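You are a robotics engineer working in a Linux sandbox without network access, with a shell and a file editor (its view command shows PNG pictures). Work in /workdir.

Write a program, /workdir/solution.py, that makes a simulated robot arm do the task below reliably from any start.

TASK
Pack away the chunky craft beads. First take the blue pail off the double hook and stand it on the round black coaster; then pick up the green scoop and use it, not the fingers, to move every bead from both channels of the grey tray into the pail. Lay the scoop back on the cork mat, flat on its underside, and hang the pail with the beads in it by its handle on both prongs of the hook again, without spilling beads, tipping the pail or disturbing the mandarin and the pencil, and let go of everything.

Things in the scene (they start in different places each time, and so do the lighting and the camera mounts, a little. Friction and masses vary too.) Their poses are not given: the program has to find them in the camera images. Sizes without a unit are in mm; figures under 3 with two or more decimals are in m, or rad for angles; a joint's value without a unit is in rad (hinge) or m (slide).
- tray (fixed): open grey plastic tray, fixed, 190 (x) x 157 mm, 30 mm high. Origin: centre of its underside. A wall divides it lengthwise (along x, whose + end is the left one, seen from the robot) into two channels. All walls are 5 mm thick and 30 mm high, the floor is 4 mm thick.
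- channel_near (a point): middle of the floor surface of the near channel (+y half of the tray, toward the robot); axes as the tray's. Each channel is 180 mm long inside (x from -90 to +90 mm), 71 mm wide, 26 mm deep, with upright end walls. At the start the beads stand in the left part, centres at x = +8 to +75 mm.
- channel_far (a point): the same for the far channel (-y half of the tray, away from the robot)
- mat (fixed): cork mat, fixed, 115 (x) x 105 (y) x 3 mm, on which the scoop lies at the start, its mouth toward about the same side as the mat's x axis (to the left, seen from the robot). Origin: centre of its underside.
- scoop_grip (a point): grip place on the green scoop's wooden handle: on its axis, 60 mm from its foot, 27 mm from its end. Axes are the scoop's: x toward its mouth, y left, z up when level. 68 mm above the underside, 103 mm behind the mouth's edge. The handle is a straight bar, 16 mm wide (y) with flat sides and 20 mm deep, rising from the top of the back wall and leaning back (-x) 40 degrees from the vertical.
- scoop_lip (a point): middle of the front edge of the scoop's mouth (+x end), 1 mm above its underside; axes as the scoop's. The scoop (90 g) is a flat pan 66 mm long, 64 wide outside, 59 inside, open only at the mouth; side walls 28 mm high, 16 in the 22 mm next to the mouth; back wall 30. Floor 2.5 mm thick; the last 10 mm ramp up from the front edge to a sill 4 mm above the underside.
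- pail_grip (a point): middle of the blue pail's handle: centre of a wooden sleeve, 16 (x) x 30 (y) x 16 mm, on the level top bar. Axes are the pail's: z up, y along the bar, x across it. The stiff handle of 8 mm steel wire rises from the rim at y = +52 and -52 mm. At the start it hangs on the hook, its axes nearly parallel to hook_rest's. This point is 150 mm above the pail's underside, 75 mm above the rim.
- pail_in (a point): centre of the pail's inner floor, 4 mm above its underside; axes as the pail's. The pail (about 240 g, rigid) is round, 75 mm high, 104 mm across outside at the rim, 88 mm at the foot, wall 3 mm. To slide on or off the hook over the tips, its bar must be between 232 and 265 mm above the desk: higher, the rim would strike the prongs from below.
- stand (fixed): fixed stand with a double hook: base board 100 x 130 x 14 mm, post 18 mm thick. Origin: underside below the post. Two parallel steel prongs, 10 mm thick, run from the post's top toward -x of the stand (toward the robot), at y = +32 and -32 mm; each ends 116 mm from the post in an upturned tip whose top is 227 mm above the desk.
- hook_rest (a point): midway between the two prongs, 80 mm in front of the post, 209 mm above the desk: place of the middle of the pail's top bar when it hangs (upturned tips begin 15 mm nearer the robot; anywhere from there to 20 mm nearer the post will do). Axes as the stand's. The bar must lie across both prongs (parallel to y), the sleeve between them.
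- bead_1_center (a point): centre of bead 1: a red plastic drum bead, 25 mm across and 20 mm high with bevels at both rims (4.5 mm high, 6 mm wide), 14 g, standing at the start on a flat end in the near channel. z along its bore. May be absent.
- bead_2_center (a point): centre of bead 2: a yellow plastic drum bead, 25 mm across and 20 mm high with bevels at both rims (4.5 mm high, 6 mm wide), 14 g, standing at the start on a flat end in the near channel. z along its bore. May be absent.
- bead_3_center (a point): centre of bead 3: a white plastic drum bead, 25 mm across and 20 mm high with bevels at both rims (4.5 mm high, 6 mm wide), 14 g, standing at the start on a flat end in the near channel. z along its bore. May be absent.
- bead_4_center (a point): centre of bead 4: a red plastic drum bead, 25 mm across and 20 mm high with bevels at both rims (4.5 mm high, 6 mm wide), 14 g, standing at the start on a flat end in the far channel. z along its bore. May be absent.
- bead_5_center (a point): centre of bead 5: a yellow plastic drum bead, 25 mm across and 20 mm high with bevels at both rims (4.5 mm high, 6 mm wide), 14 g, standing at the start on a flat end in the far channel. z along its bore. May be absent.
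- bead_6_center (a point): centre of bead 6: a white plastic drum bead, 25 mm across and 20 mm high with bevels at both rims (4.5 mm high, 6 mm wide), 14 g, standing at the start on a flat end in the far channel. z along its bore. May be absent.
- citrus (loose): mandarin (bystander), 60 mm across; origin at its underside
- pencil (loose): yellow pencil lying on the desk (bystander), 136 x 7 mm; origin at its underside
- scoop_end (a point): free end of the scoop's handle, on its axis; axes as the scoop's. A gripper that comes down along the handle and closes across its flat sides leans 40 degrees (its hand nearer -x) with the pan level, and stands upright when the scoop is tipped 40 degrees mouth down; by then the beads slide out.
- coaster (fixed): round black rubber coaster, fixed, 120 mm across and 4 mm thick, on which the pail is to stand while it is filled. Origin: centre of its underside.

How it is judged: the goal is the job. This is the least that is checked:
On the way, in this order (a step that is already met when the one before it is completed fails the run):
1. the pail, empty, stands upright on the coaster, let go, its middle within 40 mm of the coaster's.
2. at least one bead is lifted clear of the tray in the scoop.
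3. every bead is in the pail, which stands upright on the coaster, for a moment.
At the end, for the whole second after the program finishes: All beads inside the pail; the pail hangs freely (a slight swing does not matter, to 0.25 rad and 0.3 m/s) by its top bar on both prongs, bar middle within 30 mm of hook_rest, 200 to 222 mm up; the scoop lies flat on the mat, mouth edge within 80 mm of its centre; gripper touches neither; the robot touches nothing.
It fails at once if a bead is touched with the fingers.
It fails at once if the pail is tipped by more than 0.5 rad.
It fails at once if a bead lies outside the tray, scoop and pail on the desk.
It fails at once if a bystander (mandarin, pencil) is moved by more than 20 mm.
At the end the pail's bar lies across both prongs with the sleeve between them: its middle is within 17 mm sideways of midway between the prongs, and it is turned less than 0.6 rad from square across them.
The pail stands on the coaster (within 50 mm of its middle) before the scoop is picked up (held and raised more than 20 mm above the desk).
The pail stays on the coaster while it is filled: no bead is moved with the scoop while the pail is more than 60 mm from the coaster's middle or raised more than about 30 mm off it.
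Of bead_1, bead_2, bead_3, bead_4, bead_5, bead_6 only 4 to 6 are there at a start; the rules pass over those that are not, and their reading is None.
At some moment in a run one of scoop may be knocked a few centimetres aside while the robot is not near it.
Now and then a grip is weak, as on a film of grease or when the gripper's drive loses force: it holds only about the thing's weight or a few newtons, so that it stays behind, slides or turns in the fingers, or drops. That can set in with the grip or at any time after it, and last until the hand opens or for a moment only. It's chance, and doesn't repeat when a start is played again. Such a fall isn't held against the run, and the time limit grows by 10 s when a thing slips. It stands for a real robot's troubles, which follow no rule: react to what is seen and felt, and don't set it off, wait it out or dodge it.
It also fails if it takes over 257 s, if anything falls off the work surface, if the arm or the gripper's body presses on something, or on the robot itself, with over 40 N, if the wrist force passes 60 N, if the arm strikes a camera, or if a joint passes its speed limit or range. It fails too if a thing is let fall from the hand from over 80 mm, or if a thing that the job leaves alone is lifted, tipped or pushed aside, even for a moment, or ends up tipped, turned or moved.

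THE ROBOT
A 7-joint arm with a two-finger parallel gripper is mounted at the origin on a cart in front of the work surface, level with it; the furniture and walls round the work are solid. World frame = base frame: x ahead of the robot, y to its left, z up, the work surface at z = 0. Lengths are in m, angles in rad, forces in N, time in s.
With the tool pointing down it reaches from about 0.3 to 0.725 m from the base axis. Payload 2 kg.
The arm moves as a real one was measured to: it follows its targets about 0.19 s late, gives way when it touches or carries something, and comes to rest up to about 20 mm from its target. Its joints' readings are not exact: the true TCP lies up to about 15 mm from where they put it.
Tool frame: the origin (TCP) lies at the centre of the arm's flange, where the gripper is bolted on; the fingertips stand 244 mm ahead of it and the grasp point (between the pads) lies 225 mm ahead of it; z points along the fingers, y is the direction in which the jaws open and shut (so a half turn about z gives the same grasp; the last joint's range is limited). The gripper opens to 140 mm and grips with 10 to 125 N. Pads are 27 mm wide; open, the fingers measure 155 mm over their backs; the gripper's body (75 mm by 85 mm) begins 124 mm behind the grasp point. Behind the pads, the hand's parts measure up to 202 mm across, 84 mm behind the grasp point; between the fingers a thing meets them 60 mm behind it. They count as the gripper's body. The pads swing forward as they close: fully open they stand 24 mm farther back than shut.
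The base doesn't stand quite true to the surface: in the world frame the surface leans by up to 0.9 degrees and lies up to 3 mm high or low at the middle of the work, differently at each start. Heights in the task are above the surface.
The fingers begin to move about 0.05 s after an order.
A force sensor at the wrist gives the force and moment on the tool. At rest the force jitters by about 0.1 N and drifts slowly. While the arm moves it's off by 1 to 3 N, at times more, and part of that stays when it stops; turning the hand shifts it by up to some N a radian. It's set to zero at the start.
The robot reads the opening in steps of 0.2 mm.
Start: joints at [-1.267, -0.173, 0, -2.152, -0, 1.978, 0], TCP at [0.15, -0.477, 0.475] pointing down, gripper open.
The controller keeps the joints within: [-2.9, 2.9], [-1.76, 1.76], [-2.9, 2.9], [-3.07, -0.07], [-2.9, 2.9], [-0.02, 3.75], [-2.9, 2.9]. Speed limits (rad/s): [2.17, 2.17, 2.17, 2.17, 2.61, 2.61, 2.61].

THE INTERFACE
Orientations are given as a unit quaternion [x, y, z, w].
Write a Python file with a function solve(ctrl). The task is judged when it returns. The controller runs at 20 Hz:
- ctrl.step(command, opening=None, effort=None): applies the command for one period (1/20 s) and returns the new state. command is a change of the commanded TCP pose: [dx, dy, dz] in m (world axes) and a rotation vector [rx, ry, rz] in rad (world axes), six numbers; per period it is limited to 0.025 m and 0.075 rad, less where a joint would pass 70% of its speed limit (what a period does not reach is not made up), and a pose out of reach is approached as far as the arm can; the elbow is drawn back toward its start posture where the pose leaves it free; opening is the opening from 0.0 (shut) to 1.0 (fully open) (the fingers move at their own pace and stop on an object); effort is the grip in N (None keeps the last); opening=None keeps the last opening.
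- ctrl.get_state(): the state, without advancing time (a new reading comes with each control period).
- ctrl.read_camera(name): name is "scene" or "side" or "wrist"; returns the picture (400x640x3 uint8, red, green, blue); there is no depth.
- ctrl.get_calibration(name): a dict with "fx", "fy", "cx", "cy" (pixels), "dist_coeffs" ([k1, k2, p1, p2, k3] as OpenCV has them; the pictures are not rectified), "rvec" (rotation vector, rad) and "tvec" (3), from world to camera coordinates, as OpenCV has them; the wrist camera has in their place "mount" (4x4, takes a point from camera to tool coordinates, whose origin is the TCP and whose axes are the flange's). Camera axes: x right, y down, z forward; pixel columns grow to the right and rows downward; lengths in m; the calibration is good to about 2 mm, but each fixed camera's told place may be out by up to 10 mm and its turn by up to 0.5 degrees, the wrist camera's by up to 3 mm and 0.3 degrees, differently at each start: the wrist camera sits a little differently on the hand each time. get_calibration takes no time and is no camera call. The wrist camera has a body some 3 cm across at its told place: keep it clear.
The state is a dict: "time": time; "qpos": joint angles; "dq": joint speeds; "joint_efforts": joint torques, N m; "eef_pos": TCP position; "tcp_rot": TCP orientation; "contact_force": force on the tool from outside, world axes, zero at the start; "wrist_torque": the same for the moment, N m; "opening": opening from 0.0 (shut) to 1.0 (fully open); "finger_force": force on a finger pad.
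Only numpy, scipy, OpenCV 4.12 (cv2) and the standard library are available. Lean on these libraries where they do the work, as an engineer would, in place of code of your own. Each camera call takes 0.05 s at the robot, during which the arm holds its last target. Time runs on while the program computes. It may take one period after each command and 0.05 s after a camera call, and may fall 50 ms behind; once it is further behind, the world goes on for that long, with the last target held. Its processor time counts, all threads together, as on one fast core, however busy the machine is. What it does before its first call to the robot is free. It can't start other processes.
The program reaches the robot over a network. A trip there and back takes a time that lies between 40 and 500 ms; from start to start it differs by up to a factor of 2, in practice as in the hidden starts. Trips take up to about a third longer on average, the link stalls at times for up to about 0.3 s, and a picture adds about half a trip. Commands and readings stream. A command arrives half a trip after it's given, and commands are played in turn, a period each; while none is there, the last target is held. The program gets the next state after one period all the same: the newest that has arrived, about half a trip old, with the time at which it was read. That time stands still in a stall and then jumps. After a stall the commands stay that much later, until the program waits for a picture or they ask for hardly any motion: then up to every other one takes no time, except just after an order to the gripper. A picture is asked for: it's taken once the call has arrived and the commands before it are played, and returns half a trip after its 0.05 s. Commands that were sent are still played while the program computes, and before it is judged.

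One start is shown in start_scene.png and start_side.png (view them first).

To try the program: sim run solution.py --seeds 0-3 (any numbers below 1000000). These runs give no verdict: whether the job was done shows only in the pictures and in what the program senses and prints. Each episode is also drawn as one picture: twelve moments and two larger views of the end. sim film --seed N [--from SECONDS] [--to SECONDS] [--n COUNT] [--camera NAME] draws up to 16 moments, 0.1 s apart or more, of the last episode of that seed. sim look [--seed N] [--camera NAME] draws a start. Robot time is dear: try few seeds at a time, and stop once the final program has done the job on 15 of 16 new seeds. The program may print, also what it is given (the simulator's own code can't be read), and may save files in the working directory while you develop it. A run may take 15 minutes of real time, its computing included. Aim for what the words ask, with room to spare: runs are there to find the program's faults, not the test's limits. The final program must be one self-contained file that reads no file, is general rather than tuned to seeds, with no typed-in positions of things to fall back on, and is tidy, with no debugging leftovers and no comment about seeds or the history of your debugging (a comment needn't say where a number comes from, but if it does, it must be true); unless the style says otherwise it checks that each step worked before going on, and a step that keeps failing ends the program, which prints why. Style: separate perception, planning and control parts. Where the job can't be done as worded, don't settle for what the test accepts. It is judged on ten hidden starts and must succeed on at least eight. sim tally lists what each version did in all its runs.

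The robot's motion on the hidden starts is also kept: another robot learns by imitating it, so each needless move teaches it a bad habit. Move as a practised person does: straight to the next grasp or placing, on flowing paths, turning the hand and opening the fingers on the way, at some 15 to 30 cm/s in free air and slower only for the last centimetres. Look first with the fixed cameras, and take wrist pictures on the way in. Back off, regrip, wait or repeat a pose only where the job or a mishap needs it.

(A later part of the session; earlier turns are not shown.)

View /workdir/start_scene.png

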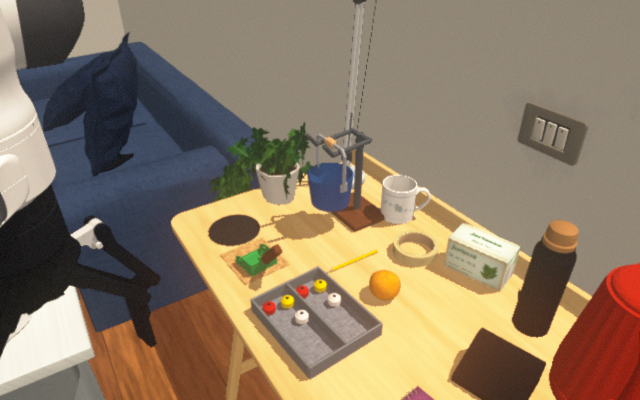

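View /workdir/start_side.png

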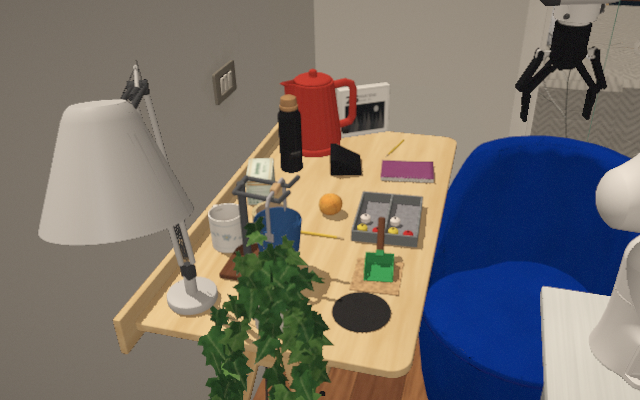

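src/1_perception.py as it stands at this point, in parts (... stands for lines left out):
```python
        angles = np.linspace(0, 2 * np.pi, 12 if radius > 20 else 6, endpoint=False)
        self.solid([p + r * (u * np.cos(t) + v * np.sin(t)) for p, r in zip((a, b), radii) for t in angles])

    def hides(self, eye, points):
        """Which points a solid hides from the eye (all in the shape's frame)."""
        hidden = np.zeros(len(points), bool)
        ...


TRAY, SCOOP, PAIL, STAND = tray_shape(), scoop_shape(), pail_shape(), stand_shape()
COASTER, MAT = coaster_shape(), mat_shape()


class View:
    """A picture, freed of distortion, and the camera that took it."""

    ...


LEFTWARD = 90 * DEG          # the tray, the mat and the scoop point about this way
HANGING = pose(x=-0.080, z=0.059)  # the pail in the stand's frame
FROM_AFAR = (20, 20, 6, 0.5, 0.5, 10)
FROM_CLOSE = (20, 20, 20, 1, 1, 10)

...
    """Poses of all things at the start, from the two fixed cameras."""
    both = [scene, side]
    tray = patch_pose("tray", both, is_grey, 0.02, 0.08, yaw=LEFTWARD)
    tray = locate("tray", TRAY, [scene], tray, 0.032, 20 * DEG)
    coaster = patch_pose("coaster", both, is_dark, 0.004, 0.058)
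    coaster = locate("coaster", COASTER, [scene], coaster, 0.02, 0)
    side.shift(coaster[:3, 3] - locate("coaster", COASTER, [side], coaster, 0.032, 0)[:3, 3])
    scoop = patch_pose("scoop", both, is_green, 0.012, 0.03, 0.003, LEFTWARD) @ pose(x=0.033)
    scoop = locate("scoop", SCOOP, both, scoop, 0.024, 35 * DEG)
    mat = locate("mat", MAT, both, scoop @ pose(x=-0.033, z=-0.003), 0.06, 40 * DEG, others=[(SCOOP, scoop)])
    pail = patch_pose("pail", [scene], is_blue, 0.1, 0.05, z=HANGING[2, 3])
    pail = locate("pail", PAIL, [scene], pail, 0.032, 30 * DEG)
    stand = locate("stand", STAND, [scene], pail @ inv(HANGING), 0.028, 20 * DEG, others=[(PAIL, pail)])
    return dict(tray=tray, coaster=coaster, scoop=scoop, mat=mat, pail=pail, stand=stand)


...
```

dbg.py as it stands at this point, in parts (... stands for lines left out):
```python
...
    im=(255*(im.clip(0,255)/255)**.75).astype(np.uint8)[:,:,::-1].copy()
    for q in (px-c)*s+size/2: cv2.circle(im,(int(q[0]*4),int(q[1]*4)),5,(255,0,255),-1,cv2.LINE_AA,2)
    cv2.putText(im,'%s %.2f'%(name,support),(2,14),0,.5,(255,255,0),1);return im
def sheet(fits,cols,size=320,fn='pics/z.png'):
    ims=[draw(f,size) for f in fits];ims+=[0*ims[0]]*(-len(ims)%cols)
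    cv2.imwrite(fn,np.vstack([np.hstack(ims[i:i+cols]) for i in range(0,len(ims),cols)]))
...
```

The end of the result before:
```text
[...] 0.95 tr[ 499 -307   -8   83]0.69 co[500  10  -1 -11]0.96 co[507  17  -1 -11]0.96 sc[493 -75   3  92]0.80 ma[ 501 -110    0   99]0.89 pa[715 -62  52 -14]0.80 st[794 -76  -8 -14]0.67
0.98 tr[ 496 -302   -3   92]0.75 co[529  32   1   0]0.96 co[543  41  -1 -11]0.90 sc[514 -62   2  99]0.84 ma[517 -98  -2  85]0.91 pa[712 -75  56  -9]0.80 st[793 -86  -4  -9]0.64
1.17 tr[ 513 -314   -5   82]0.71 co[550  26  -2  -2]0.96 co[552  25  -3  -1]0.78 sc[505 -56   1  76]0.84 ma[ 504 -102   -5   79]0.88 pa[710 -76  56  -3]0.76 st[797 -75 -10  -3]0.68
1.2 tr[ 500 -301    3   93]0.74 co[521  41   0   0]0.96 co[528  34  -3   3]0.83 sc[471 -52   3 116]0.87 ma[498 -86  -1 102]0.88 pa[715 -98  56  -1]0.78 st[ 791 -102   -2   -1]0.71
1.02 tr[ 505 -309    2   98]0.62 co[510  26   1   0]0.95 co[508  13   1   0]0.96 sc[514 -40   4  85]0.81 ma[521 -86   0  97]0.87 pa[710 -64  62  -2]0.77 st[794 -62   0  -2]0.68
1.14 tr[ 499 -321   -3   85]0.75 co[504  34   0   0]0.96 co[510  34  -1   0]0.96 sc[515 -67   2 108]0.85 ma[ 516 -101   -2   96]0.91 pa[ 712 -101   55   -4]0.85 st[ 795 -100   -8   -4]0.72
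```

```bash
cd /workdir; python3 - <<'E'
s=open('src/1_perception.py').read()
def rep(a,b):
    global s
    assert a in s,a
    s=s.replace(a,b)
rep('''    def hides(self''','''    def include(self, other, offset=(0, 0, 0)):
        self._add((other.points + offset) / MM, other.tangents, other.radii / MM)
        self.solids += [np.c_[p[:, :3], p[:, 3] - p[:, :3] @ offset] for p in other.solids]
        return self

    def hides(self''')
rep('''HANGING = pose(x=-0.080, z=0.059)  # the pail in the stand's frame\n''','')
rep('''COASTER, MAT = coaster_shape(), mat_shape()
''','''COASTER, MAT = coaster_shape(), mat_shape()
HANGING = pose(x=-0.080, z=0.059)  # the pail in the stand's frame
PAIL_ON_STAND = Shape().include(PAIL).include(STAND, -HANGING[:3, 3])
''')
rep('''    pail = locate("pail", PAIL, [scene], pail, 0.032, 30 * DEG)
    stand = locate("stand", STAND, [scene], pail @ inv(HANGING), 0.028, 20 * DEG, others=[(PAIL, pail)])
    return dict(tray=tray, coaster=coaster, scoop=scoop, mat=mat, pail=pail, stand=stand)''','''    pail = locate("pail on its hook", PAIL_ON_STAND, [scene], pail, 0.035, 30 * DEG, least=0.4)
    return dict(tray=tray, coaster=coaster, scoop=scoop, mat=mat, pail=pail)''')
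rep("0.032, 20 * DEG)","0.03, 20 * DEG, count=5)")
rep("0.06, 40 * DEG","0.05, 30 * DEG")
open('src/1_perception.py','w').write(s)
E
cat > src/3_plan.py <<'E'

# ======================================================================= planning

FAST, CARRY, NEAR, TOUCH = 0.28, 0.22, 0.12, 0.035  # speeds, m/s

HAND_DOWN = np.diag([-1.0, 1, -1, 1])
PAIL_BAR = pose(z=0.150)
PAIL_GRASP = pose(z=0.145, yaw=90 * DEG) @ HAND_DOWN
# The hand leans less than the handle does, or the far channel would be out of reach.
SCOOP_GRASP = pose(-0.102, 0, 0.067, pitch=-14 * DEG) @ HAND_DOWN
HANDLE_WIDTH = 0.016

CHANNELS = {"near": 0.038, "far": -0.038}
OVER_TIPS = 0.041   # lift that puts the pail's bar midway between the tips' tops and the rim's limit
POUR_YAW = LEFTWARD


def backed_off(grasp, distance):
    return grasp @ pose(z=-distance)


def half_turned_to(pail, yaw):
    """The pail looks the same after a half turn: the pose whose yaw is nearer the given one."""
    return pail if np.cos(yaw_of(pail) - yaw) >= 0 else pail @ pose(yaw=np.pi)


def centred_in_fingers(grip, grasp, width):
    """A thing's pose in the tool frame once the pads have shut on the flat sides of its handle."""
    handle = grip @ grasp
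    axis = np.cross(handle[:3, 1], [0, 1, 0])
    return displaced(handle, np.r_[0, -handle[1, 3], 0, axis]) @ inv(grasp)


def hook_exit(hook):
    """Pail poses from over the resting place out to where it is clear of the prongs."""
    above = raised(hook, OVER_TIPS)
    return above, above @ pose(x=-0.095)


def scoop_in_channel(tray, channel, x, height, pitch):
    """The scoop with its lip at x along a channel and `height` above the floor (pitch in degrees)."""
    return tray @ pose(x, CHANNELS[channel], 0.004 + height, pitch=pitch * DEG)


def scoop_at_pail(pail, x, height, pitch):
    """The scoop with its lip x past the pail's middle and `height` above the rim."""
    return pose(*pail[:3, 3], yaw=yaw_of(half_turned_to(pail, POUR_YAW))) @ pose(x, 0, 0.075 + height, pitch=pitch * DEG)

E
cat > src/4_job.py <<'E'

# ======================================================================== the job

class Job:
    def __init__(self, ctrl):
        self.ctrl = ctrl
        self.arm = Arm(ctrl)
        self.grip = None

    def fixed_view(self, name):
        return fixed_view(self.ctrl.read_camera(name), self.ctrl.get_calibration(name))

    def wrist_view(self, free=True):
        self.arm.settle(free=free)
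        picture = self.ctrl.read_camera("wrist")
        self.arm.state = self.ctrl.get_state()
        return wrist_view(picture, self.ctrl.get_calibration("wrist"), self.arm.tcp, self.arm.width)

    def close_on(self, thing, grasp, effort):
        arm = self.arm
        arm.settle(3 * MM, timeout=1.0)
        grip = inv(arm.tcp) @ thing
        LOG('grasp err', difference(thing @ grasp, arm.tcp @ GRASP_POINT) * 1e3)
        arm.set_fingers(0, effort)
        widths = deque([arm.width], maxlen=4)
        for _ in range(40):
            arm.step(arm.target, free=False)
            widths.append(arm.width)
            if arm.width < 2 * HANDLE_WIDTH and np.ptp(widths) < 0.5 * MM and arm.state["finger_force"] > 1:
                break
        LOG('closed', arm.width, arm.state['finger_force'])
        if abs(arm.width - HANDLE_WIDTH) > 0.006:
            raise Slip("the fingers did not shut on the handle")
        arm.held_width = HANDLE_WIDTH
        self.grip = centred_in_fingers(grip, grasp, arm.width)

    def let_go(self, width=0.05):
        arm = self.arm
        arm.held_width = None
        arm.carry(0)
        arm.set_fingers(width)
        for _ in range(30):
            arm.step(arm.target, free=False)
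            if arm.width > HANDLE_WIDTH + 0.006:
                break

    def set_down(self, waypoints, place, weight):
        """Carry the held thing along waypoints, then lower it until its weight is taken."""
        arm = self.arm
        start = []

        def touched():
            height = (arm.tcp @ self.grip)[2, 3] - place[2, 3]
            if height > 0.012 or not start:
                start[:] = [arm.force[2]]
                return False
            return arm.force[2] - start[0] > weight
        hit = arm.move(waypoints + [(raised(place, 0.012), NEAR), (raised(place, -0.014), TOUCH)], self.grip, until=touched)
        LOG('set down', hit, difference(arm.tcp @ self.grip, place) * 1e3)
        arm.carry(0)
        arm.move([(raised(place, (arm.tcp @ self.grip)[2, 3] - place[2, 3] - 0.001), NEAR)], self.grip, free=False, blend=0.15)

    def run(self):
        arm = self.arm
        seen = survey(self.fixed_view("scene"), self.fixed_view("side"))
        # pail
        arm.set_fingers(0.075)
        arm.move([(levelled(seen["pail"]) @ pose(-0.005, -0.045, 0.075) @ PAIL_GRASP, FAST)])
        view = self.wrist_view()
        both = locate("pail on its hook", PAIL_ON_STAND, [view], seen["pail"], 0.045, 5 * DEG, 0.02, sigma=FROM_CLOSE)
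        stand, _ = refine(STAND, [view], both @ inv(HANGING), (5, 8, 3, .5, .5, 3), [(PAIL, both)])
        pail = locate("pail", PAIL, [view], both, 0.01, 5 * DEG, 0, [(STAND, stand)], sigma=(10, 10, 10, 1, 1, 5))
        DBG('stand', STAND, [view], stand, _, [(PAIL, pail)])
        along = (inv(stand) @ pail)[:3, 3]
        hook = stand @ pose(along[0], 0, along[2])
        LOG('pail', fmt(pail), fmt(inv(stand) @ pail))
        shift = pose(*(pail - seen["pail"])[:3, 3])
        coaster = locate("coaster", COASTER, [view], shift @ seen["coaster"], 0.03, 0, 0.015, sigma=FROM_CLOSE)
        shift = pose(*(coaster - seen["coaster"])[:3, 3])
        grasp = pail @ PAIL_GRASP
        arm.set_fingers(0.05)
        arm.move([(backed_off(grasp, 0.045), NEAR), (grasp, NEAR * 0.7)])
        self.close_on(pail, PAIL_GRASP, 80)
        arm.carry(2.4, transform(self.grip, [0, 0, 0.05]))
        above, clear = hook_exit(pail)
        place = pose(*coaster[:3, 3], yaw=POUR_YAW) @ pose(z=0.004)
        self.set_down([(raised(above, 0.003), NEAR), (clear, NEAR * 1.3), (raised(place, 0.045), CARRY)], place, 1.8)
        pail = levelled(arm.tcp @ self.grip)
        self.let_go()
        # scoop
        scoop, mat, tray = shift @ seen["scoop"], shift @ seen["mat"], shift @ seen["tray"]
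        arm.set_fingers(0.06)
        arm.move([(raised(arm.target @ GRASP_POINT, 0.055), NEAR * 1.3),
                  (backed_off(levelled(scoop) @ SCOOP_GRASP, 0.085), FAST)])
        view = self.wrist_view()
        guess = patch_pose("scoop", [view], is_green, scoop[2, 3] + 0.012, 0.03, scoop[2, 3], yaw_of(scoop)) @ pose(x=0.033)
        scoop = locate("scoop", SCOOP, [view], guess, 0.02, 40 * DEG, 0.008, sigma=(20, 20, 6, 1.5, 1.5, 10))
        mat = locate("mat", MAT, [view], mat, 0.02, 5 * DEG, 0, [(SCOOP, scoop)], sigma=(10, 10, 5, 1, 1, 5), least=0.3)
        LOG('scoop', fmt(scoop), 'mat', fmt(mat))
        grasp = scoop @ SCOOP_GRASP
        arm.set_fingers(0.05)
        arm.move([(backed_off(grasp, 0.05), NEAR), (grasp, NEAR * 0.7)])
        self.close_on(scoop, SCOOP_GRASP, 110)
        arm.carry(0.9, transform(self.grip, [-0.055, 0, 0.025]))
        way = [(raised(scoop, 0.055), CARRY)]
        for channel in CHANNELS:
            at = lambda *a: scoop_in_channel(tray, channel, *a)
            arm.move(way + [(at(-0.015, 0.05, 14), FAST)], self.grip)
            view = self.wrist_view()
            tcp = arm.tcp
            held = locate("scoop in the hand", SCOOP, [view], tcp @ self.grip, 0.006, 0, 0, sigma=(3, 4, 3, 0.7, 2, 1))
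            LOG('in hand', fmt(inv(tcp @ self.grip) @ held))
            self.grip = inv(tcp) @ held
            tray = locate("tray", TRAY, [view], tray, 0.025, 4 * DEG, 0.016, [(SCOOP, held)], sigma=FROM_CLOSE, count=5)
            LOG('tray', fmt(tray))
            where = lambda: fmt(inv(at(0, 0, 0)) @ arm.tcp @ self.grip)
            rest = arm.force
            def watch():
                LOG(' ', where(), arm.force - rest, arm.state['wrist_torque'] * 10, round(arm.width * 1e3, 1), round(arm.state['finger_force'])) if round(arm.time / PERIOD) % 3 == 0 else None
            arm.move([(at(-0.015, 0.032, 14), 0.06), (at(-0.015, 0.008, 14), 0.06)], self.grip, until=watch)
            arm.move([(at(-0.013, -0.004, 13), 0.04), (at(0.015, -0.004, 4), 0.07), (at(0.05, -0.004, 4), 0.07), (at(0.105, -0.004, 4), 0.05)], self.grip, free=False, until=watch)
            view = self.wrist_view(free=False)
            held, support = refine(SCOOP, [view], arm.tcp @ self.grip, (3, 2, 3, 0.7, 3, 1))
            DBG('held', SCOOP, [view], held, support)
            LOG('pushed', where(), arm.force - rest, fmt(inv(arm.tcp @ self.grip) @ held))
            arm.carry(1.2, transform(self.grip, [-0.05, 0, 0.025]))
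            arm.move([(at(0.091, 0.002, 2), 0.06), (at(0.090, 0.018, -11), 0.07), (at(0.088, 0.045, -14), NEAR),
                      (at(0.10, 0.075, -14), CARRY), (scoop_at_pail(pail, -0.04, 0.03, -10), CARRY), (scoop_at_pail(pail, -0.016, 0.016, 5), NEAR * 1.3),
                      (scoop_at_pail(pail, -0.014, -0.004, 50), 0.2)], self.grip)
            arm.carry(0.9, transform(self.grip, [-0.055, 0, 0.025]))
            view = self.wrist_view()
            self.fixed_view("scene")
            way = [(scoop_at_pail(pail, -0.04, 0.025, 35), CARRY), (scoop_at_pail(pail, -0.09, 0.015, 15), FAST)]
        place = mat @ pose(x=0.033, z=0.003)
        self.set_down(way[:1] + [(raised(place, 0.06), CARRY)], place, 1.2)
        self.let_go()
        arm.set_fingers(0.075)
        arm.move([(backed_off(arm.target @ GRASP_POINT, 0.06), CARRY), (pail @ pose(0, -0.03, 0.075) @ PAIL_GRASP @ pose(y=0.06), FAST), (pail @ pose(0, -0.03, 0.075) @ PAIL_GRASP, FAST)])
        view = self.wrist_view()
        pail = locate("pail", PAIL, [view], pail, 0.02, 10 * DEG, 0.008, sigma=(20, 20, 6, 1, 1, 10))
        LOG('pail', fmt(pail))
        grasp = pail @ PAIL_GRASP
        arm.set_fingers(0.05)
        arm.move([(backed_off(grasp, 0.045), NEAR), (grasp, NEAR * 0.7)])
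        self.close_on(pail, PAIL_GRASP, 80)
        arm.carry(3.1, transform(self.grip, [0, 0, 0.04]))
        above, clear = hook_exit(hook)
        arm.move([(raised(pail, 0.05), CARRY), (clear, CARRY)], self.grip)
        view = self.wrist_view()
        held = locate("pail in the hand", PAIL, [view], arm.tcp @ self.grip, 0.008, 0, 0.012, sigma=(3, 6, 8, 4, 1, 1))
        LOG('in hand', fmt(inv(arm.tcp @ self.grip) @ held))
        self.set_down([(above, NEAR)], hook, 2.0)
        self.let_go()
        arm.move([(raised(arm.target @ GRASP_POINT, 0.07), CARRY)])
        self.wrist_view()
        self.fixed_view("scene")
        self.fixed_view("side")


def solve(ctrl):
    try:
        Job(ctrl).run()
    except Failure as reason:
        print("Stopped:", reason)
E
cat > wrap.py <<'E'

import pickle, time, traceback
np.set_printoptions(precision=1,suppress=True,linewidth=220)
_S={'pics':[],'states':[],'log':[]}
def LOG(*a):
    line='%6.2f '%_S['c'].get_state()['time']+' '.join(str(round(x,4)) if isinstance(x,float) else str(x) for x in a);_S['log'].append(line)
    if a[0]!=' ': print(line)
class Rec:
    def __init__(s,c): s.c=c
    def step(s,*a,**k):
        st=s.c.step(*a,**k);_S['states'].append(st);return st
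    def get_state(s): return s.c.get_state()
    def get_calibration(s,n): return s.c.get_calibration(n)
    def read_camera(s,n):
        im=s.c.read_camera(n);_S['pics'].append((n,im,s.c.get_state()));return im
_solve=solve
def solve(ctrl):
    _S['c']=ctrl;key='%d'%abs(ctrl.get_calibration('scene')['tvec']@[1e5,1e6,1e4]);print('KEY',key)
    try: _solve(Rec(ctrl))
    except Exception: print(traceback.format_exc())
    LOG('supports',' '.join('%s:%.2f'%(f[0][:5],f[4]) for f in FITS))
    _S.pop('c');_S['cal']={n:ctrl.get_calibration(n) for n in('scene','side','wrist')}
    _S['fits']=[(f[0],[k for k,v in globals().items() if v is f[1]][0],[(v.colour.clip(0,255).astype(np.uint8),v.focal,v.centre,v.from_world) for v in f[2][:1]],f[3],f[4],f[2][0].project(transform(f[3],f[1].outline(f[3],f[2][0],f[5])[0]))) for f in FITS]
    pickle.dump(_S,open('d/r_%s.pkl'%key,'wb'))
E
cat > show.py <<'E'
import pickle,sys,cv2,numpy as np
S=pickle.load(open('d/r_%s.pkl'%sys.argv[1],'rb'));mode=sys.argv[2]
def grid(ims,cols):
    ims+=[0*ims[0]]*(-len(ims)%cols);cv2.imwrite('pics/z.png',np.vstack([np.hstack(ims[i:i+cols]) for i in range(0,len(ims),cols)]))
if mode=='log': print('\n'.join(S['log']))
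if mode=='pics':
    idx=eval(sys.argv[3]) if len(sys.argv)>3 else range(2,len(S['pics']));ims=[]
    for i in idx:
        im=S['pics'][i][1][:,:,::-1].copy();cv2.putText(im,'%d %.1f'%(i,S['pics'][i][2]['time']),(2,14),0,.6,(255,255,0),2);ims.append(im)
    grid(ims,3 if len(ims)>4 else 2)
if mode=='fits':
    ims=[];size=380
    for i,(name,_,v,T,sup,px) in enumerate(S['fits']):
        if i<6 or len(px)==0 or (len(sys.argv)>3 and i not in eval(sys.argv[3])): continue
        c=(px.max(0)+px.min(0))/2;h=(px.max(0)-px.min(0)).max()*.65+4;s=size/2/h
        im=cv2.warpAffine(v[0][0],np.array([[s,0,size/2-s*c[0]],[0,s,size/2-s*c[1]]]),(size,size),flags=cv2.INTER_CUBIC)
        im=(255*(im/255)**.75).astype(np.uint8)[:,:,::-1].copy()
        for q in (px-c)*s+size/2: cv2.circle(im,(int(q[0]*4),int(q[1]*4)),5,(255,0,255),-1,cv2.LINE_AA,2)
        cv2.putText(im,'%d %s %.2f'%(i,name,sup),(2,14),0,.5,(255,255,0),1);ims.append(im)
    grid(ims,5)
E
cat > go.sh <<'E'
cat src/*.py dbg.py wrap.py > r.py; sim run r.py --seeds $1
E
sh go.sh 0-1
```

```text
seed 0: ran (62.54 s, 1.84 s of it while the program computed)
  peaks (forces smoothed over 0.04 s; joint_speed as a share of its limit): {'wrist_N': 10.26, 'joint_speed': 0.54}
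  printed:
    KEY 179332
      4.91 pail [ 711.2 -102.3   56.1  -15.     0.8   -0.5] [-82.7  -0.7  57.5   0.3   0.1   0.1]
      6.61 grasp err [-1.2  0.   2.4  0.3 -5.   3.7]
      7.07 closed 0.0144 78.0763
     11.52 set down True [  0.8   2.1  -1.8   4.9  -0.6 -14. ]
     15.11 scoop [522.6 -91.4   8.8 102.3   0.3   0.7] mat [ 535.2 -112.9    7.1   91.9   -0.3   -0.2]
     16.66 grasp err [ 1.2 -0.1  1.4 -0.4 -4.7 -0.9]
     17.16 closed 0.0137 107.0295
     19.84 in hand [ 1.6 -0.5  2.6  0.4 -3.5  0.4]
     19.91 tray [ 502.4 -339.4    6.7   95.2    0.7    0.2]
     24.86 pushed [95.  -3.6 12.  -0.1  5.  -0.6] [ 0.5 -2.5  9.5] [-1.3  0.6 -0.2 -0.1  0.7  0. ]
     35.13 in hand [-5.   0.8 -8.8  0.   1.1  0. ]
     35.21 tray [ 504.3 -347.6    9.4   95.8    1.5    1.1]
     39.55 pushed [81.7 -2.5  3.9 -0.   5.9 -0.7] [-0.1 -5.2  4.3] [-0.   0.1 -1.1 -0.1 -0.6  0.2]
     47.61 set down True [ 0.7  2.4  2.5  4.3  4.2 -3.3]
     51.62 pail [549.4  19.9  10.8  86.5   1.2  -0.5]
     53.28 grasp err [-0.6 -0.2  1.9 -3.4 -2.2 -1.5]
     53.73 closed 0.0137 78.4429
     57.23 in hand [ 1.4  0.   1.2 -0.4 -0.2 -0.1]
     58.83 set down True [-1.5 -3.2 10.1 -8.8  3.6 -1.8]
     61.14 supports tray:0.66 coast:0.96 coast:0.85 scoop:0.82 mat:0.87 pail :0.66 pail :0.66 pail:0.87 stand:0.55 coast:0.96 scoop:0.91 mat:0.96 scoop:0.80 tray:0.88 held:0.49 scoop:0.79 tray:0.54 held:0.65 pail:0.80 pail :0.86
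seed 1: ran (60.02 s, 1.97 s of it while the program computed)
  peaks (forces smoothed over 0.04 s; joint_speed as a share of its limit): {'wrist_N': 7.26, 'joint_speed': 0.55}
  printed:
    KEY 179616
      4.69 pail [707.4 -94.5  61.8  -1.9   0.1  -0.7] [-83.9   2.9  54.3  -0.3  -0.2   0.7]
      6.63 grasp err [-0.6 -0.1  0.2  0.5 -2.9  3.8]
      7.08 closed 0.0135 79.1981
     11.03 set down True [ -0.2   2.3   5.8   5.5  -0.  -13.6]
     14.57 scoop [515.3 -81.4   6.6 106.4  -0.1   1.5] mat [ 534.7 -121.8    5.3  102.    -0.3    0.3]
     16.23 grasp err [ 1.3 -0.2  0.7 -0.6 -3.7 -0.7]
     16.73 closed 0.0137 107.0027
     19.34 in hand [ 2.1  1.6  0.7 -0.1 -0.1 -0.1]
     19.44 tray [ 500.2 -335.5    7.6   95.1    0.1    0.9]
     23.80 pushed [91.7 -2.5 -1.5 -0.1  5.  -0.7] [-0.1 -3.6  1. ] [-0.7  0.1 -0.1 -0.   0.8 -0.2]
     32.54 in hand [ 0.2  1.1 -0.6  0.3 -0.1  0.3]
     32.58 tray [ 500.  -330.6    7.9   95.1    0.7    1.8]
     37.11 pushed [88.1 -2.8  0.  -0.1  5.3 -0.8] [-0.1 -5.3  2.1] [-1.   0.  -0.5  0.   0.9  0.1]
     45.37 set down True [ 0.9 -0.4 -1.7 -2.4  2.6 -3.5]
     48.62 pail [522.9  16.   -1.5  88.7   0.2   0.4]
     50.33 grasp err [-0.5 -0.7  2.  -4.8 -1.8 -1. ]
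     50.77 closed 0.0144 77.9882
     54.35 in hand [-1.9  1.4 10.5 -0.2 -0.   0. ]
     56.59 set down True [ 1.2 -2.2 -9.  -6.  -0.3  0.8]
     58.49 supports tray:0.68 coast:0.96 coast:0.96 scoop:0.86 mat:0.87 pail :0.66 pail :0.61 pail:0.91 stand:0.77 coast:0.95 scoop:0.82 mat:0.86 scoop:0.79 tray:0.67 held:0.68 scoop:0.68 tray:0.73 held:0.71 pail:0.83 pail :0.86
seed 0 drawn, picture: /workdir/pics/film_35_0.png
seed 1 drawn, picture: /workdir/pics/film_35_1.png
2 run
```

View /workdir/pics/film_35_0.png

```bash
cd /workdir; python3 show.py 179332 log | sed -n 8,72p; python3 show.py 179332 fits; cp pics/z.png pics/y.png;  python3 show.py 179332 pics "[4,5,6,7,8,9,10,11,12]"
```

View /workdir/pics/y.png

View /workdir/pics/z.png

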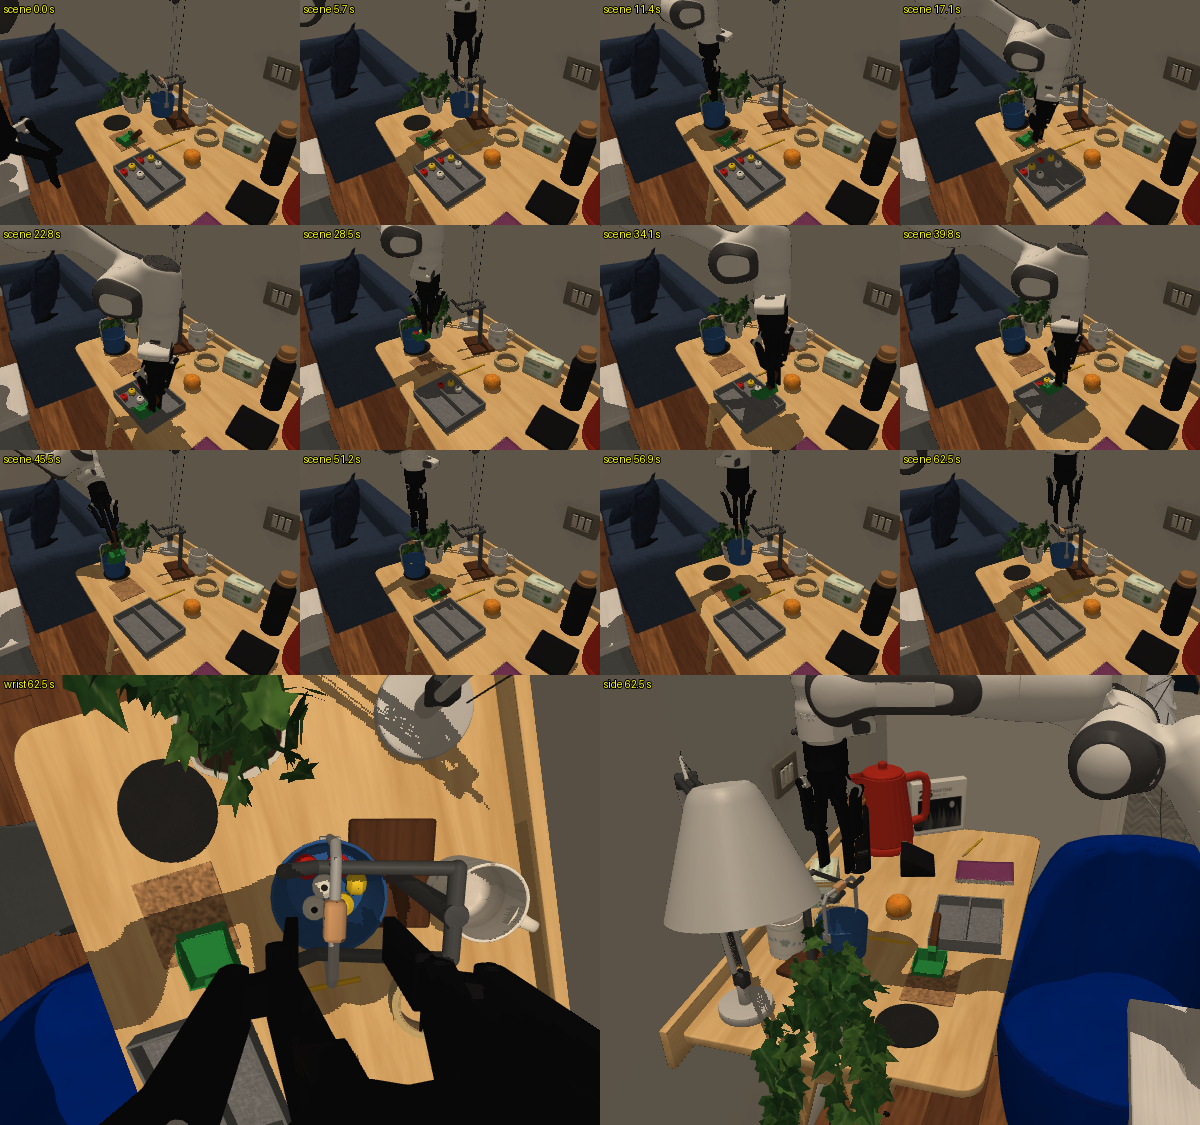

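```text
 19.84 in hand [ 1.6 -0.5  2.6  0.4 -3.5  0.4]
 19.91 tray [ 502.4 -339.4    6.7   95.2    0.7    0.2]
 19.96   [-19.    2.3  45.8   0.9   9.6   0.2] [0.1 0.1 0.2] [-0.3 -0.5 -0. ] 13.7 107
 20.11   [-19.1   2.4  45.8   0.9   9.6   0.3] [0.3 0.1 0.4] [-0.3 -0.5  0. ] 13.7 107
 20.27   [-19.7   2.4  45.6   0.8   9.7   0.3] [0.3 0.1 0.4] [-0.3 -0.5  0.1] 13.7 107
 20.41   [-21.6   1.4  43.3   0.7  10.5   0.3] [ 0.4 -0.3  0.5] [-0.9 -0.3 -0. ] 13.7 108
 20.56   [-21.6  -0.7  38.6   0.5  11.8   0.3] [ 0.4 -0.3  0.3] [ 0.5 -0.6 -0. ] 13.5 108
 20.72   [-19.6  -2.   32.7   0.2  13.2   0.2] [ 0.6 -0.1  0.2] [ 1.4 -0.4  0. ] 13.5 108
 20.87   [-17.   -2.5  25.3   0.1  13.8   0.1] [0.1 0.2 0.5] [ 1.5 -0.7  0. ] 13.5 108
 21.01   [-15.1  -1.4  17.5   0.   13.9   0. ] [0.3 0.1 0. ] [ 1.9 -0.2  0. ] 13.5 108
 21.16   [-14.6  -0.8  11.3   0.   14.   -0. ] [ 0.1 -0.3  1.5] [1.  4.2 0.6] 13.5 109
 21.32   [-14.9  -0.8  11.2  -0.   14.   -0. ] [-0.3  0.3  4.8] [5.7 1.9 0.2] 13.5 108
 21.46   [-14.9  -0.8  11.2   0.   14.   -0. ] [-0.2  0.7  4.9] [5.8 1.6 0.2] 13.5 108
 21.61   [-14.8  -0.8  11.2  -0.   13.9  -0.1] [-0.4  0.5  5. ] [4.7 4.3 0.6] 13.5 108
 21.76   [-15.   -0.7  11.   -0.1  13.8  -0.2] [-0.3  0.3  5.4] [4.6 2.8 0.4] 13.5 108
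 21.91   [-15.   -0.6  10.9  -0.1  13.4  -0.3] [-0.  -0.1  7.8] [1.1 2.7 0.5] 13.5 109
 22.06   [-14.3  -0.5  11.1  -0.2  12.4  -0.5] [ 0.1 -1.4  8. ] [-2.5  1.   0.2] 13.5 109
 22.36   [-2.9 -1.4 11.1 -0.4  8.4 -0.6] [ 0.5 -1.8  8.1] [-1.   0.6  0.2] 13.5 109
 22.51   [-1.7 -1.5 11.1 -0.4  7.5 -0.6] [ 0.5 -2.1  9.2] [-2.4  0.9  0.2] 13.5 109
 22.66   [ 4.7 -2.2 11.  -0.4  6.2 -0.6] [ 0.4 -2.5  8.9] [-1.6  0.2  0. ] 13.5 109
 22.81   [10.9 -3.6 10.9 -0.4  5.5 -0.7] [ 0.5 -2.5  9.3] [-0.7  1.4  0.2] 13.5 109
 22.97   [19.3 -3.5 11.1 -0.2  5.1 -0.6] [ 0.3 -2.9 10.1] [-1.9  0.7  0.1] 13.5 109
 23.11   [29.7 -3.6 11.2 -0.1  4.9 -0.5] [-0.1 -3.   9.7] [-2.2  2.6  0.6] 13.5 109
 23.26   [40.2 -3.6 11.3 -0.1  4.8 -0.4] [-0.1 -2.3  9.4] [-1.8  2.6  0.6] 13.5 109
 23.41   [48.9 -3.5 11.4 -0.1  4.8 -0.5] [ 0.2 -2.4  9.4] [-1.8  2.   0.5] 13.5 109
 23.56   [56.1 -3.5 11.6 -0.1  4.8 -0.5] [ 0.4 -2.6  9.5] [-2.9  1.7  0.4] 13.5 109
 23.72   [63.4 -3.5 11.6 -0.1  4.9 -0.5] [ 0.4 -3.   9.4] [-2.1  1.4  0.3] 13.5 109
 23.86   [70.8 -3.6 11.7 -0.1  4.9 -0.5] [ 0.4 -2.7  9.6] [-2.3  2.3  0.5] 13.5 109
 24.01   [78.3 -3.7 11.8 -0.1  4.9 -0.5] [ 0.3 -3.1  9.6] [-5.8  4.1  1.1] 13.5 109
 24.86 pushed [95.  -3.6 12.  -0.1  5.  -0.6] [ 0.5 -2.5  9.5] [-1.3  0.6 -0.2 -0.1  0.7  0. ]
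 35.13 in hand [-5.   0.8 -8.8  0.   1.1  0. ]
 35.21 tray [ 504.3 -347.6    9.4   95.8    1.5    1.1]
 35.26   [-17.7   1.1  40.9  -0.8  14.5  -0.9] [-0.  -0.1 -0.1] [ 1.6 -0.2 -0. ] 13.5 111
 35.42   [-17.7   1.1  40.9  -0.8  14.5  -0.9] [-0.2 -0.2 -0.5] [ 1.5 -0.2 -0. ] 13.5 111
 35.56   [-17.2   1.3  40.6  -0.7  14.5  -0.8] [-0.2 -0.4 -0.4] [ 1.4 -0.3  0. ] 13.5 111
 35.70   [-15.9   1.6  39.2  -0.4  14.4  -0.6] [-0.3 -0.4 -0.3] [ 1.6 -0.1  0.1] 13.5 111
 35.86   [-14.7   1.4  33.3  -0.1  14.2  -0.2] [-0.3 -0.2  0. ] [ 1.6 -0.4  0. ] 13.5 111
 36.02   [-14.8   0.9  22.9   0.1  14.1   0.1] [-0.2 -0.2  0. ] [ 1.5 -0.8  0.1] 13.5 111
 36.16   [-16.    0.5  14.    0.1  14.1   0.2] [ 0.  -0.1 -0.2] [ 1.4 -0.8  0. ] 13.5 111
 36.31   [-16.6   0.6   8.2   0.1  14.1   0.2] [-0.3 -0.2 -0.9] [ 1.5 -0.7  0.1] 13.5 111
 36.47   [-16.7   0.4   7.1   0.1  14.1   0.2] [-0.4 -0.1 -0.9] [ 1.4 -0.8  0. ] 13.5 111
 36.59   [-16.5   0.2   7.    0.1  14.1   0.2] [-0.2 -0.1 -0.4] [ 1.5 -0.6  0. ] 13.5 111
 36.77   [-14.9  -0.3   5.8   0.1  13.7   0.1] [-0.4 -0.1 -0.2] [ 1.3 -0.7  0. ] 13.5 111
 36.91   [-13.1  -0.4   2.2  -0.   13.2  -0. ] [-0.3 -0.4  1.2] [0.6 1.7 0.3] 13.5 112
 37.06   [-11.3   0.    2.3  -0.2  12.2  -0.1] [ 0.1 -0.5  2.6] [-0.1 -1.1 -0.1] 13.5 112
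 37.20   [-6.6  0.5  2.1 -0.3 10.6 -0.1] [ 0.1 -1.1  2.4] [-0.9 -1.2 -0.2] 13.5 111
 37.36   [ 0.4  1.1  1.9 -0.3  8.4 -0. ] [ 0.1 -1.3  2.6] [-1.4 -1.1 -0.1] 13.5 112
 37.51   [ 6.7  1.3  1.6 -0.3  6.4 -0. ] [ 0.1 -1.3  2.7] [-1.9 -0.8  0. ] 13.5 112
 37.67   [12.1  0.1  1.6 -0.5  5.2 -0.2] [-0.4 -1.8  2.8] [-2.9  0.3  0.4] 13.5 112
 37.82   [18.8 -1.8  1.6 -0.2  4.9 -0.2] [-0.5 -1.8  3.7] [-2.4 -1.2  0.1] 13.5 112
 37.96   [28.6 -1.7  1.8 -0.1  4.5 -0.1] [-0.6 -1.8  3.9] [-3.1  1.4  0.4] 13.5 112
 38.12   [39.6 -1.8  2.2 -0.   4.4  0. ] [-0.8 -1.6  3.6] [-3.3  1.6  0.5] 13.5 112
 38.26   [48.6 -1.9  2.4 -0.   4.3 -0. ] [-0.9 -1.8  3.6] [-3.2  1.3  0.5] 13.5 112
 38.41   [56.6 -2.   2.6 -0.1  4.3 -0.1] [-0.6 -1.7  3.7] [-3.9  1.1  0.4] 13.5 112
 38.56   [63.6 -2.1  2.8 -0.1  4.3 -0.1] [-0.7 -1.9  3.8] [-3.8  0.8  0.3] 13.5 112
 38.70   [71.1 -2.2  2.9 -0.1  4.3 -0.1] [-0.7 -1.6  3.6] [-3.2  0.8  0.3] 13.5 112
 39.00   [80.8 -2.3  3.5 -0.1  4.8 -0.3] [-0.5 -2.5  3.9] [-12.2  -0.3   0.9] 13.5 112
 39.16   [81.1 -2.4  3.6 -0.   5.3 -0.5] [-0.4 -3.8  4.1] [-14.8  -0.6   1.3] 13.5 112
 39.55 pushed [81.7 -2.5  3.9 -0.   5.9 -0.7] [-0.1 -5.2  4.3] [-0.   0.1 -1.1 -0.1 -0.6  0.2]
 47.61 set down True [ 0.7  2.4  2.5  4.3  4.2 -3.3]
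 51.62 pail [549.4  19.9  10.8  86.5   1.2  -0.5]
 53.28 grasp err [-0.6 -0.2  1.9 -3.4 -2.2 -1.5]
 53.73 closed 0.0137 78.4429
 57.23 in hand [ 1.4  0.   1.2 -0.4 -0.2 -0.1]
 58.83 set down True [-1.5 -3.2 10.1 -8.8  3.6 -1.8]
```

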